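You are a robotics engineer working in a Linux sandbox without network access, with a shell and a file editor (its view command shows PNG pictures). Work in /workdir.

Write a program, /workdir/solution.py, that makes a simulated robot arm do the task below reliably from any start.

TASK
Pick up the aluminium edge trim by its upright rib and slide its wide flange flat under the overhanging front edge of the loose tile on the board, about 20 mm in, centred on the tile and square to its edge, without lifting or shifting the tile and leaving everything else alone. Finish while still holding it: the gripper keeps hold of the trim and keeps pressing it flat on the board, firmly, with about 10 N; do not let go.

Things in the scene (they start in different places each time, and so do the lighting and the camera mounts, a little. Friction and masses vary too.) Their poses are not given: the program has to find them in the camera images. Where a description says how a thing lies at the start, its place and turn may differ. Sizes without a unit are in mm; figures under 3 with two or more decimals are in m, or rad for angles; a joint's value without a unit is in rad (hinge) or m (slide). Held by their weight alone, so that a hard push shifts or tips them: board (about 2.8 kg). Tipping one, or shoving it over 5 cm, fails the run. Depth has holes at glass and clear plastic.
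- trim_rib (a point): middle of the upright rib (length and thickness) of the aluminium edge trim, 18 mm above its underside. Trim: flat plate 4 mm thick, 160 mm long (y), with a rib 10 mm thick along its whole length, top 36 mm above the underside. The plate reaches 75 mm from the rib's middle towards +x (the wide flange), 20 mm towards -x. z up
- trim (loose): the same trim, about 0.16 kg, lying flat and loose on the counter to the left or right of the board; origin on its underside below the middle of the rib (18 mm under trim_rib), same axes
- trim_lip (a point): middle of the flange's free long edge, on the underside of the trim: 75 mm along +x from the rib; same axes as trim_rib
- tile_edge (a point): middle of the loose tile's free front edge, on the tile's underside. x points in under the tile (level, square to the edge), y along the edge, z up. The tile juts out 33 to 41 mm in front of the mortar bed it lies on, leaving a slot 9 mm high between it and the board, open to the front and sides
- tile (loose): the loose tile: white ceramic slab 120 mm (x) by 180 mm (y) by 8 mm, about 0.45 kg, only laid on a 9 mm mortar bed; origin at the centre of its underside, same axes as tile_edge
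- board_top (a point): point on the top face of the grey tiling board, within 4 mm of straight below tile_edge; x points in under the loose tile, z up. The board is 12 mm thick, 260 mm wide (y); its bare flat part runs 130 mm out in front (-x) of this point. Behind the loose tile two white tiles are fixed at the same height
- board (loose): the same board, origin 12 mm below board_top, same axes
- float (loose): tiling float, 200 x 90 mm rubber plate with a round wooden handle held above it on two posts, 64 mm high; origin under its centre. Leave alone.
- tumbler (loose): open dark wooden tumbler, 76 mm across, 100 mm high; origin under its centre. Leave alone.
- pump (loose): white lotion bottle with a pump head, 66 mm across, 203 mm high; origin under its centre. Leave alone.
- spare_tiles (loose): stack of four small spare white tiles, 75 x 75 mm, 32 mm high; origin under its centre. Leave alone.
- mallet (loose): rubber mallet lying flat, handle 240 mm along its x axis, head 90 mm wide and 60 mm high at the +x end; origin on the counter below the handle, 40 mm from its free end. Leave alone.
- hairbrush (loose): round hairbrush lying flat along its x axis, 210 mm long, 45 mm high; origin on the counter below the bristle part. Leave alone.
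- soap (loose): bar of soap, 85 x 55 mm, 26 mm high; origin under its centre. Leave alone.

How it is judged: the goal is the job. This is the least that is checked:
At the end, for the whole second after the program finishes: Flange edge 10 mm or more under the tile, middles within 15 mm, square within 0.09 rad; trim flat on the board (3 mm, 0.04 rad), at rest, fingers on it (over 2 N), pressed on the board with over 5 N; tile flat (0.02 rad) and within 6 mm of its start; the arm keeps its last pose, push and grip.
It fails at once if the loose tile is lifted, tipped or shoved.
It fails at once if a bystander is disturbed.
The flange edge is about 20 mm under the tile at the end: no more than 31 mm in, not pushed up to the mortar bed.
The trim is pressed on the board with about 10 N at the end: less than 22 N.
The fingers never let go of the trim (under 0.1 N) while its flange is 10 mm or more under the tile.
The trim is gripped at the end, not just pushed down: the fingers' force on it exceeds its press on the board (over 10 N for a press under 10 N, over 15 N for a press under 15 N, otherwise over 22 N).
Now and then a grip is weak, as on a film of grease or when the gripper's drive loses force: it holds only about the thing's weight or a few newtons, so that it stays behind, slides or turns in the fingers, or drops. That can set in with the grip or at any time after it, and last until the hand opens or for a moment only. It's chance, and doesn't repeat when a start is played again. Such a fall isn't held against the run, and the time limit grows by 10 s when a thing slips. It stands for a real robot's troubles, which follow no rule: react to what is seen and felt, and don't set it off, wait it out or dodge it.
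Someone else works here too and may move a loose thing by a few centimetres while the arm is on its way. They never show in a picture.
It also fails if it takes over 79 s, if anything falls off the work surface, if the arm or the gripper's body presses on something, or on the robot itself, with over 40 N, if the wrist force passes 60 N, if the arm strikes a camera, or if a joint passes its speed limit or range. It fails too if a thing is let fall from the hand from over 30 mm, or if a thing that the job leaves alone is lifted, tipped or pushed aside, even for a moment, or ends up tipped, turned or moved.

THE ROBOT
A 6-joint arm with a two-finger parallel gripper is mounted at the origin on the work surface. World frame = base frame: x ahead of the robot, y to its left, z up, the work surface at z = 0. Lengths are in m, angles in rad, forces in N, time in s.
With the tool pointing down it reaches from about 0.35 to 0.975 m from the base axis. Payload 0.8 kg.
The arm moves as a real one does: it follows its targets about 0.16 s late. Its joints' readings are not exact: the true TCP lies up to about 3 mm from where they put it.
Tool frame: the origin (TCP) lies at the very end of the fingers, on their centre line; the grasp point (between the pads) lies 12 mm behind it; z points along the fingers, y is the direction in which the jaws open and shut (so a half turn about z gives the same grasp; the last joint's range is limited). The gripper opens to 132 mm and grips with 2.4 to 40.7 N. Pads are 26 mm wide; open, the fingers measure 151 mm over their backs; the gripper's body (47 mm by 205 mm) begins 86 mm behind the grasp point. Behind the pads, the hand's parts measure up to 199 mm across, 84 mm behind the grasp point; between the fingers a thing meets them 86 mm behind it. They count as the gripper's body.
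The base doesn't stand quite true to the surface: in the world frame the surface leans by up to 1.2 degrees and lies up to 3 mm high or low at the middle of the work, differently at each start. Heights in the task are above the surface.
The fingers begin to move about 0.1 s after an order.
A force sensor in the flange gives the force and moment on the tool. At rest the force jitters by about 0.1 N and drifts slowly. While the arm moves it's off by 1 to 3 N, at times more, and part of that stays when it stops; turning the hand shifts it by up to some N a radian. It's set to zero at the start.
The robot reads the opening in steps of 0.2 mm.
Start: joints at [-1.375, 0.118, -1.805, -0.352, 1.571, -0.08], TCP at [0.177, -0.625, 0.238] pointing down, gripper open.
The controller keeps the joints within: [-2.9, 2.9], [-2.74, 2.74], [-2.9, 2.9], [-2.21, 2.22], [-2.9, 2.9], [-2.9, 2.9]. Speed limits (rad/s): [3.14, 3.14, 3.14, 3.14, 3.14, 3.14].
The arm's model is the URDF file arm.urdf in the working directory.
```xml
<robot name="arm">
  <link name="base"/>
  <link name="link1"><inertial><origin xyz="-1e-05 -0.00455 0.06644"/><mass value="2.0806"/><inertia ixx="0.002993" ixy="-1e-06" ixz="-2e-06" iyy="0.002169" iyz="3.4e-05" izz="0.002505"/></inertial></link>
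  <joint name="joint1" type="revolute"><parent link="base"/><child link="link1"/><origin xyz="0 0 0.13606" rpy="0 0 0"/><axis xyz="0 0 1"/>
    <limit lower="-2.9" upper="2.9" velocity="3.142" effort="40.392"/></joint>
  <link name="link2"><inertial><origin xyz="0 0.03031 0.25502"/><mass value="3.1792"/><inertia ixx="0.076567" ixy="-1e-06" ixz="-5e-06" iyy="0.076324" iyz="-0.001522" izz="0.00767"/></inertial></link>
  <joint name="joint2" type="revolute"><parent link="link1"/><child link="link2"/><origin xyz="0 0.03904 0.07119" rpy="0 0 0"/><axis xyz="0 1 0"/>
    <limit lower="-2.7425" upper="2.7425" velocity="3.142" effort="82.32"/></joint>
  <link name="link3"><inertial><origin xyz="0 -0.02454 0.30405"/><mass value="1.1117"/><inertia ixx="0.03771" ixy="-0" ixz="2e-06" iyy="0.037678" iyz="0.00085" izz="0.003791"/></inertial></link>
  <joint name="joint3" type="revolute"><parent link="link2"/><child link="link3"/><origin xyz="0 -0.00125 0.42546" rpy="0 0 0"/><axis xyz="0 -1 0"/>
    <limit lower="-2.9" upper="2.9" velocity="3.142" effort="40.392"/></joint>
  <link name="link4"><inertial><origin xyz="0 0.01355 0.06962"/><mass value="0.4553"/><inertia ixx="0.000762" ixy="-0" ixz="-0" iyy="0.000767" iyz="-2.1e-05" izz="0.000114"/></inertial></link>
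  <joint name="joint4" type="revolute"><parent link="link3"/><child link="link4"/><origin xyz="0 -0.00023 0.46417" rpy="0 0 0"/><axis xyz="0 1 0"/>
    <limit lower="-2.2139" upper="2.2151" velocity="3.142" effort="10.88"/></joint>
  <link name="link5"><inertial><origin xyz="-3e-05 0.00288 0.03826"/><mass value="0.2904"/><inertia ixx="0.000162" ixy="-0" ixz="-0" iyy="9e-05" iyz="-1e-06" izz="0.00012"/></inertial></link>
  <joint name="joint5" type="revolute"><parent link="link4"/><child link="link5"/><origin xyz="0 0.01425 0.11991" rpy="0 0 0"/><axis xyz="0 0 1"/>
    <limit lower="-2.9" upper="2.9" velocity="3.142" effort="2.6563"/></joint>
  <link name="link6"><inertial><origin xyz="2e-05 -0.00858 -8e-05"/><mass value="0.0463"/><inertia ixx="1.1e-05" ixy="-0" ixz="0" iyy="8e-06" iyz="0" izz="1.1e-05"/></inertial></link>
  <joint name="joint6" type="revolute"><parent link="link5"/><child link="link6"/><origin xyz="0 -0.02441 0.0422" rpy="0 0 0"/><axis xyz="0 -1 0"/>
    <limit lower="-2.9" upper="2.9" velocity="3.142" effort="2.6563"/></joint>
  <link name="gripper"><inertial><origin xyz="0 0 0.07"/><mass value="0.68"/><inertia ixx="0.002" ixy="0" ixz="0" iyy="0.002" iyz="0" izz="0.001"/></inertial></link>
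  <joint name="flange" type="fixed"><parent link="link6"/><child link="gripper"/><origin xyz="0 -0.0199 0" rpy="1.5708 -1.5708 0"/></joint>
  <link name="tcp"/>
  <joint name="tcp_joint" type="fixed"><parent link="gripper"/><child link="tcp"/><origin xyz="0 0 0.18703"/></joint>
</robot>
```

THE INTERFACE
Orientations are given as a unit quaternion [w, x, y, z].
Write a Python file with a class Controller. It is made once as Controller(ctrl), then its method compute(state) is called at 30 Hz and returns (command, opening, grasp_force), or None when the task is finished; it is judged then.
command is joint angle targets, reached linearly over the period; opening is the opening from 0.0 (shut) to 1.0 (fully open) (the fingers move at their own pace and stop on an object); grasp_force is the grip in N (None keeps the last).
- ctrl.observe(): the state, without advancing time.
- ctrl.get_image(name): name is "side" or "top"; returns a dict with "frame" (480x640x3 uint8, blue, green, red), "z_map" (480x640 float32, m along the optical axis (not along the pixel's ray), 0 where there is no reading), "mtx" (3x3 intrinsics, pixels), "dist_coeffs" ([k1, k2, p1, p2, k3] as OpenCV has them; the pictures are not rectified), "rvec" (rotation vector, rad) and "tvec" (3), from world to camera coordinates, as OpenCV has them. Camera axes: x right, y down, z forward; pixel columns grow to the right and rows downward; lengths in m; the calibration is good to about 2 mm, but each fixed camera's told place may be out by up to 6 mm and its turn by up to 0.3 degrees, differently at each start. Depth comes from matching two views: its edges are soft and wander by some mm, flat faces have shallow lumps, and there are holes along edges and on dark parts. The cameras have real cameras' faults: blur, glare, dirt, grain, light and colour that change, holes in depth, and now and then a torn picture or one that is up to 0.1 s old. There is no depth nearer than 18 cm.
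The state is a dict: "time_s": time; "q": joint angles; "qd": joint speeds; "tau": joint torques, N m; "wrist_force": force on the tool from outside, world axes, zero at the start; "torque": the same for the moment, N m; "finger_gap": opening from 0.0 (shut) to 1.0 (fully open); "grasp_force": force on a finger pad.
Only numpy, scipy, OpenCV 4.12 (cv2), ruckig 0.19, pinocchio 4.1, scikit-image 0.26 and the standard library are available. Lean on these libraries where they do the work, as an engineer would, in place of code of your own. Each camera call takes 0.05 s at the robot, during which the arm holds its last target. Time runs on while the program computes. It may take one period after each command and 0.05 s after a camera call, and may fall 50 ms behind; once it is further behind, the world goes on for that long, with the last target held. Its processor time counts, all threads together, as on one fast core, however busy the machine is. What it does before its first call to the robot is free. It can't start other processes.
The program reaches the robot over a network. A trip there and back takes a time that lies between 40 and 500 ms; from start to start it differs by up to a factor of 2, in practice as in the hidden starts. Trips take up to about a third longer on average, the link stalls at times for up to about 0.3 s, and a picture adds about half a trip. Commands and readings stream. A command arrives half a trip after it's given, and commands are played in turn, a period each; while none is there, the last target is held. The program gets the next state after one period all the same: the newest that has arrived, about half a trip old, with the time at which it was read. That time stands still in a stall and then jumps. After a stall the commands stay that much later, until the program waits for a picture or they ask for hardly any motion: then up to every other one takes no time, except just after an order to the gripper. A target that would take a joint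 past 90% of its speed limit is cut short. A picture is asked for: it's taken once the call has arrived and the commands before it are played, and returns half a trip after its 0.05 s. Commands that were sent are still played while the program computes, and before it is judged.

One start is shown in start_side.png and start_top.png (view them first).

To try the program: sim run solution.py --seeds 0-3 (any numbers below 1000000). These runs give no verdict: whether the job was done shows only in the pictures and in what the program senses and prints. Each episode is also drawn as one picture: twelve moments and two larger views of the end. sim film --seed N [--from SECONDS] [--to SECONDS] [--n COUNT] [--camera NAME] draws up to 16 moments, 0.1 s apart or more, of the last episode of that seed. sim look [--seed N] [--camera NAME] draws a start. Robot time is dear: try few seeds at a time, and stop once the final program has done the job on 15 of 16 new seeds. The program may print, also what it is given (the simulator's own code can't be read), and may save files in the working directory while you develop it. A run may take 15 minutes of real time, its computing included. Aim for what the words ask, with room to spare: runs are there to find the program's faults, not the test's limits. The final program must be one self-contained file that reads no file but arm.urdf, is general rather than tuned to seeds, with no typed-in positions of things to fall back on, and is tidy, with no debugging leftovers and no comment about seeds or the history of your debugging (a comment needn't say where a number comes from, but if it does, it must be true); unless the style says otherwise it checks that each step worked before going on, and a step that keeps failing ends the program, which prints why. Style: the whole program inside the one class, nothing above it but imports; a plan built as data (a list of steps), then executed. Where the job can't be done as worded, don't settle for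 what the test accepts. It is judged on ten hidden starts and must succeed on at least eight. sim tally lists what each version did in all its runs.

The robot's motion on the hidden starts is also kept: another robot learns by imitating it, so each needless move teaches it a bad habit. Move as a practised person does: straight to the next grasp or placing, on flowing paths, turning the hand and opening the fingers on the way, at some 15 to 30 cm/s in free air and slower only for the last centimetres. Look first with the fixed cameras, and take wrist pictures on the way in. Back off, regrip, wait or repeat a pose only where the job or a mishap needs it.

View /workdir/start_side.png

View /workdir/start_top.png

```bash
cd /workdir; ls -la; cat arm.urdf; sim --help; sim run --help; nproc
```

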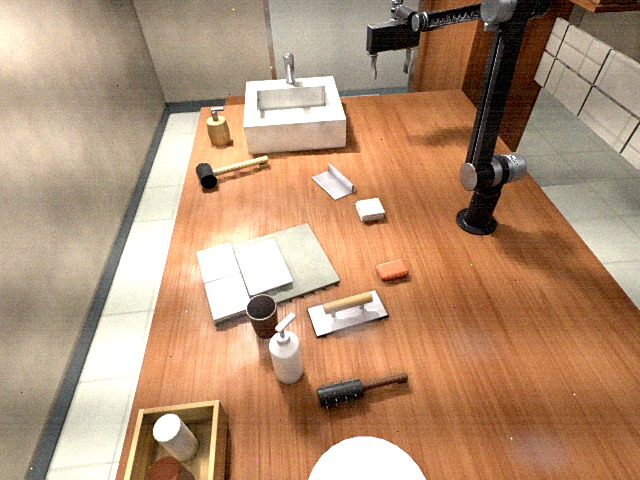

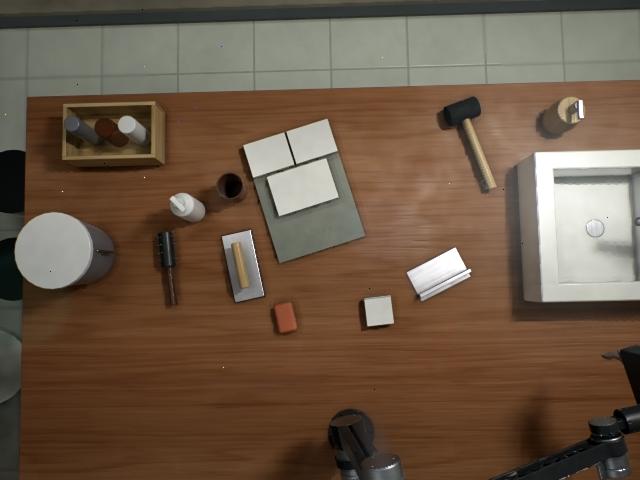

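```text
total 892
drwxr-xr-x  3 agent agent   4096 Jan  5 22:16 .
drwxr-xr-x 23 root  root    4096 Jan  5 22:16 ..
-rw-r--r--  1 agent agent   3028 Jan  1  1970 arm.urdf
drwxr-xr-x  2 agent agent   4096 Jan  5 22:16 pics
-rw-r--r--  1 agent agent 573667 Jan  1  1970 start_side.png
-rw-r--r--  1 agent agent 318644 Jan  1  1970 start_top.png
<robot name="arm">
  <link name="base"/>
  <link name="link1"><inertial><origin xyz="-1e-05 -0.00455 0.06644"/><mass value="2.0806"/><inertia ixx="0.002993" ixy="-1e-06" ixz="-2e-06" iyy="0.002169" iyz="3.4e-05" izz="0.002505"/></inertial></link>
  <joint name="joint1" type="revolute"><parent link="base"/><child link="link1"/><origin xyz="0 0 0.13606" rpy="0 0 0"/><axis xyz="0 0 1"/>
    <limit lower="-2.9" upper="2.9" velocity="3.142" effort="40.392"/></joint>
  <link name="link2"><inertial><origin xyz="0 0.03031 0.25502"/><mass value="3.1792"/><inertia ixx="0.076567" ixy="-1e-06" ixz="-5e-06" iyy="0.076324" iyz="-0.001522" izz="0.00767"/></inertial></link>
  <joint name="joint2" type="revolute"><parent link="link1"/><child link="link2"/><origin xyz="0 0.03904 0.07119" rpy="0 0 0"/><axis xyz="0 1 0"/>
    <limit lower="-2.7425" upper="2.7425" velocity="3.142" effort="82.32"/></joint>
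  <link name="link3"><inertial><origin xyz="0 -0.02454 0.30405"/><mass value="1.1117"/><inertia ixx="0.03771" ixy="-0" ixz="2e-06" iyy="0.037678" iyz="0.00085" izz="0.003791"/></inertial></link>
  <joint name="joint3" type="revolute"><parent link="link2"/><child link="link3"/><origin xyz="0 -0.00125 0.42546" rpy="0 0 0"/><axis xyz="0 -1 0"/>
    <limit lower="-2.9" upper="2.9" velocity="3.142" effort="40.392"/></joint>
  <link name="link4"><inertial><origin xyz="0 0.01355 0.06962"/><mass value="0.4553"/><inertia ixx="0.000762" ixy="-0" ixz="-0" iyy="0.000767" iyz="-2.1e-05" izz="0.000114"/></inertial></link>
  <joint name="joint4" type="revolute"><parent link="link3"/><child link="link4"/><origin xyz="0 -0.00023 0.46417" rpy="0 0 0"/><axis xyz="0 1 0"/>
    <limit lower="-2.2139" upper="2.2151" velocity="3.142" effort="10.88"/></joint>
  <link name="link5"><inertial><origin xyz="-3e-05 0.00288 0.03826"/><mass value="0.2904"/><inertia ixx="0.000162" ixy="-0" ixz="-0" iyy="9e-05" iyz="-1e-06" izz="0.00012"/></inertial></link>
  <joint name="joint5" type="revolute"><parent link="link4"/><child link="link5"/><origin xyz="0 0.01425 0.11991" rpy="0 0 0"/><axis xyz="0 0 1"/>
    <limit lower="-2.9" upper="2.9" velocity="3.142" effort="2.6563"/></joint>
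  <link name="link6"><inertial><origin xyz="2e-05 -0.00858 -8e-05"/><mass value="0.0463"/><inertia ixx="1.1e-05" ixy="-0" ixz="0" iyy="8e-06" iyz="0" izz="1.1e-05"/></inertial></link>
  <joint name="joint6" type="revolute"><parent link="link5"/><child link="link6"/><origin xyz="0 -0.02441 0.0422" rpy="0 0 0"/><axis xyz="0 -1 0"/>
    <limit lower="-2.9" upper="2.9" velocity="3.142" effort="2.6563"/></joint>
  <link name="gripper"><inertial><origin xyz="0 0 0.07"/><mass value="0.68"/><inertia ixx="0.002" ixy="0" ixz="0" iyy="0.002" iyz="0" izz="0.001"/></inertial></link>
  <joint name="flange" type="fixed"><parent link="link6"/><child link="gripper"/><origin xyz="0 -0.0199 0" rpy="1.5708 -1.5708 0"/></joint>
  <link name="tcp"/>
  <joint name="tcp_joint" type="fixed"><parent link="gripper"/><child link="tcp"/><origin xyz="0 0 0.18703"/></joint>
</robot>usage: sim [-h] {run,look,film,tally} ...

positional arguments:
  {run,look,film,tally}

options:
  -h, --help            show this help message and exit
usage: sim run [-h] [--seeds SEEDS] [--film] program

positional arguments:
  program

options:
  -h, --help     show this help message and exit
  --seeds SEEDS
  --film
4
```

```bash
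cd /workdir; mkdir -p data; cat > grab.py <<'E'
import numpy as np, pickle, time, os
class Controller:
    def __init__(s, ctrl): s.c=ctrl
    def compute(s, st):
        out={'st':st,'top':[],'side':[]}
        for i in range(3):
            for n in ('top','side'):
                out[n].append(s.c.get_image(n)); print(n, s.c.observe()['time_s'])
        k=len(os.listdir('data'))
        pickle.dump(out,open('data/d%d_%d.pkl'%(k,time.time_ns()%100000),'wb'))
        print(st)
        return None
E
time sim run grab.py --seeds 0-7; ls data pics; sim look --help; sim film --help
```

```text
seed 0: ran (4.34 s)
  peaks (forces smoothed over 0.04 s; joint_speed as a share of its limit): {'wrist_N': 2.79, 'joint_speed': 0.04}
  printed:
    top 0.3417
    side 0.8833
    top 1.3833
    side 1.8667
    top 2.3667
    side 2.8667
    {'time_s': 0.0, 'q': array([-1.37296841,  0.12502347, -1.81632876, -0.33898786,  1.57144551,
           -0.08003698]), 'qd': array([ 0.00029311, -0.02814607,  0.09244007, -0.10147453,  0.00919802,
            0.00029082]), 'tau': array([-4.87147723e-02, -1.18548777e+01,  1.04964005e+01, -1.76024072e+00,
           -7.42652563e-04,  1.83733814e-03]), 'wrist_force': array([0., 0., 0.]), 'torque': array([-8.76785544e-05, -1.23366527e-03,  7.46256953e-04]), 'grasp_force': 0.0, 'finger_gap': 0.9993199335046092}
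seed 1: ran (5.0 s)
  peaks (forces smoothed over 0.04 s; joint_speed as a share of its limit): {'wrist_N': 2.85, 'joint_speed': 0.04}
  printed:
    top 0.4167
    side 1.0583
    top 1.6667
    side 2.325
    top 2.8833
    side 3.475
    {'time_s': 0.0, 'q': array([-1.38016816,  0.1251147 , -1.81625344, -0.33881201,  1.56642253,
           -0.08020194]), 'qd': array([-0.00746663, -0.02416948,  0.09561861, -0.10171069,  0.02856963,
            0.00172213]), 'tau': array([ 2.28887418e-01, -1.19635192e+01,  1.04656163e+01, -1.74208547e+00,
            7.29142736e-03,  4.27455565e-03]), 'wrist_force': array([0., 0., 0.]), 'torque': array([0.01429888, 0.00953204, 0.00538798]), 'grasp_force': 0.0, 'finger_gap': 0.9993199335046092}
seed 2: ran (3.59 s)
  peaks (forces smoothed over 0.04 s; joint_speed as a share of its limit): {'wrist_N': 1.18, 'joint_speed': 0.01}
  printed:
    top 0.2917
    side 0.675
    top 1.05
    side 1.4167
    top 1.8083
    side 2.1667
    {'time_s': 0.0, 'q': array([-1.3694194 ,  0.11819647, -1.81746378, -0.3377201 ,  1.57404105,
           -0.07999357]), 'qd': array([-0.00179714, -0.01328759,  0.04019907, -0.0372675 ,  0.0202423 ,
           -0.00371785]), 'tau': array([-1.13402357e-01, -1.78517794e+01,  1.06357373e+01, -1.72482448e+00,
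           -1.64989390e-03, -3.30487255e-03]), 'wrist_force': array([0., 0., 0.]), 'torque': array([-0.0002195 ,  0.00207732,  0.00156649]), 'grasp_force': 0.0, 'finger_gap': 0.9993199335046092}
seed 3: ran (3.81 s)
  peaks (forces smoothed over 0.04 s; joint_speed as a share of its limit): {'wrist_N': 1.21, 'joint_speed': 0.05}
  printed:
    top 0.2917
    side 0.7083
    top 1.175
    side 1.5583
    top 1.975
    side 2.4
    {'time_s': 0.0, 'q': array([-1.36923506,  0.118194  , -1.81735016, -0.33818422,  1.57267909,
           -0.08028402]), 'qd': array([-0.0103104 , -0.01124788,  0.03773696, -0.03568759,  0.13518402,
           -0.00199099]), 'tau': array([-2.77547405e-01, -1.80803339e+01,  1.05836336e+01, -1.70238605e+00,
           -2.18427299e-02, -6.52922688e-04]), 'wrist_force': array([0., 0., 0.]), 'torque': array([-0.01125672,  0.00176311,  0.00858128]), 'grasp_force': 0.0, 'finger_gap': 0.9993199335046092}
seed 4: ran (3.42 s)
  peaks (forces smoothed over 0.04 s; joint_speed as a share of its limit): {'wrist_N': 0.58, 'joint_speed': 0.02}
  printed:
    top 0.275
    side 0.5833
    top 0.95
    side 1.275
    top 1.6583
    side 2.0167
    {'time_s': 0.0, 'q': array([-1.38019219,  0.12568587, -1.80557616, -0.33703201,  1.56762974,
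           -0.08017955]), 'qd': array([ 0.00367222, -0.00708993,  0.03136223, -0.04086508,  0.01381871,
           -0.00046845]), 'tau': array([ 1.78437358e-01, -1.21705275e+01,  1.41725106e+01, -1.75305610e+00,
            2.99672728e-03, -2.52812142e-03]), 'wrist_force': array([0., 0., 0.]), 'torque': array([ 0.00199685, -0.00373478,  0.01747694]), 'grasp_force': 0.0, 'finger_gap': 0.9993199335046092}
seed 5: ran (3.97 s)
  peaks (forces smoothed over 0.04 s; joint_speed as a share of its limit): {'wrist_N': 2.79, 'joint_speed': 0.04}
  printed:
    top 0.4667
    side 0.8833
    top 1.2833
    side 1.6583
    top 2.1083
    side 2.5583
    {'time_s': 0.0, 'q': array([-1.36966857,  0.12507534, -1.81639566, -0.33865938,  1.57272693,
           -0.0800062 ]), 'qd': array([ 0.00097387, -0.02449636,  0.09380786, -0.1036568 ,  0.00478922,
            0.00016963]), 'tau': array([-8.35151465e-02, -1.18748756e+01,  1.05313103e+01, -1.76234755e+00,
           -5.58047809e-03,  2.14110912e-03]), 'wrist_force': array([0., 0., 0.]), 'torque': array([-0.01681965, -0.00591566, -0.00143495]), 'grasp_force': 0.0, 'finger_gap': 0.9993199335046092}
seed 6: ran (4.03 s)
  peaks (forces smoothed over 0.04 s; joint_speed as a share of its limit): {'wrist_N': 0.13, 'joint_speed': 0.01}
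  printed:
    top 0.3083
    side 0.725
    top 1.2917
    side 1.7167
    top 2.1333
    side 2.5917
    {'time_s': 0.0, 'q': array([-1.38034793,  0.11823029, -1.80554129, -0.33667612,  1.56562953,
           -0.08018492]), 'qd': array([ 0.00427171,  0.00041921,  0.00583077, -0.00349313, -0.01176003,
           -0.00346882]), 'tau': array([ 1.68977664e-01, -1.90322520e+01,  1.51483394e+01, -1.78102796e+00,
            1.10378440e-02,  2.05850415e-03]), 'wrist_force': array([0., 0., 0.]), 'torque': array([ 0.00208037, -0.01125598,  0.00776141]), 'grasp_force': 0.0, 'finger_gap': 0.9993199335046092}
seed 7: ran (4.32 s)
  peaks (forces smoothed over 0.04 s; joint_speed as a share of its limit): {'wrist_N': 1.27, 'joint_speed': 0.01}
  printed:
    top 0.3583
    side 0.9
    top 1.275
    side 1.8583
    top 2.3833
    side 2.8833
    {'time_s': 0.0, 'q': array([-1.36946859,  0.11820652, -1.81737145, -0.33785391,  1.5721521 ,
           -0.08001134]), 'qd': array([ 0.00020349, -0.0117715 ,  0.04013258, -0.03966044, -0.00618396,
           -0.00740188]), 'tau': array([-2.01235683e-01, -1.78076018e+01,  1.06259581e+01, -1.70931079e+00,
            9.81442782e-04, -6.39771061e-03]), 'wrist_force': array([0., 0., 0.]), 'torque': array([ 0.01326432, -0.00462338, -0.012247  ]), 'grasp_force': 0.0, 'finger_gap': 0.9993199335046092}
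8 run
data:
d0_56019.pkl
d1_49457.pkl
d2_37041.pkl
d3_8218.pkl
d4_32855.pkl
d5_69349.pkl
d6_10724.pkl
d7_98789.pkl

pics:
usage: sim look [-h] [--seed SEED] [--camera CAMERA]

options:
  -h, --help       show this help message and exit
  --seed SEED
  --camera CAMERA
usage: sim film [-h] [--seed SEED] [--from START] [--to STOP] [--n N]
                [--camera CAMERA]

options:
  -h, --help       show this help message and exit
  --seed SEED
  --from START
  --to STOP
  --n N
  --camera CAMERA

real	0m13.218s
user	0m0.021s
sys	0m0.004s
```

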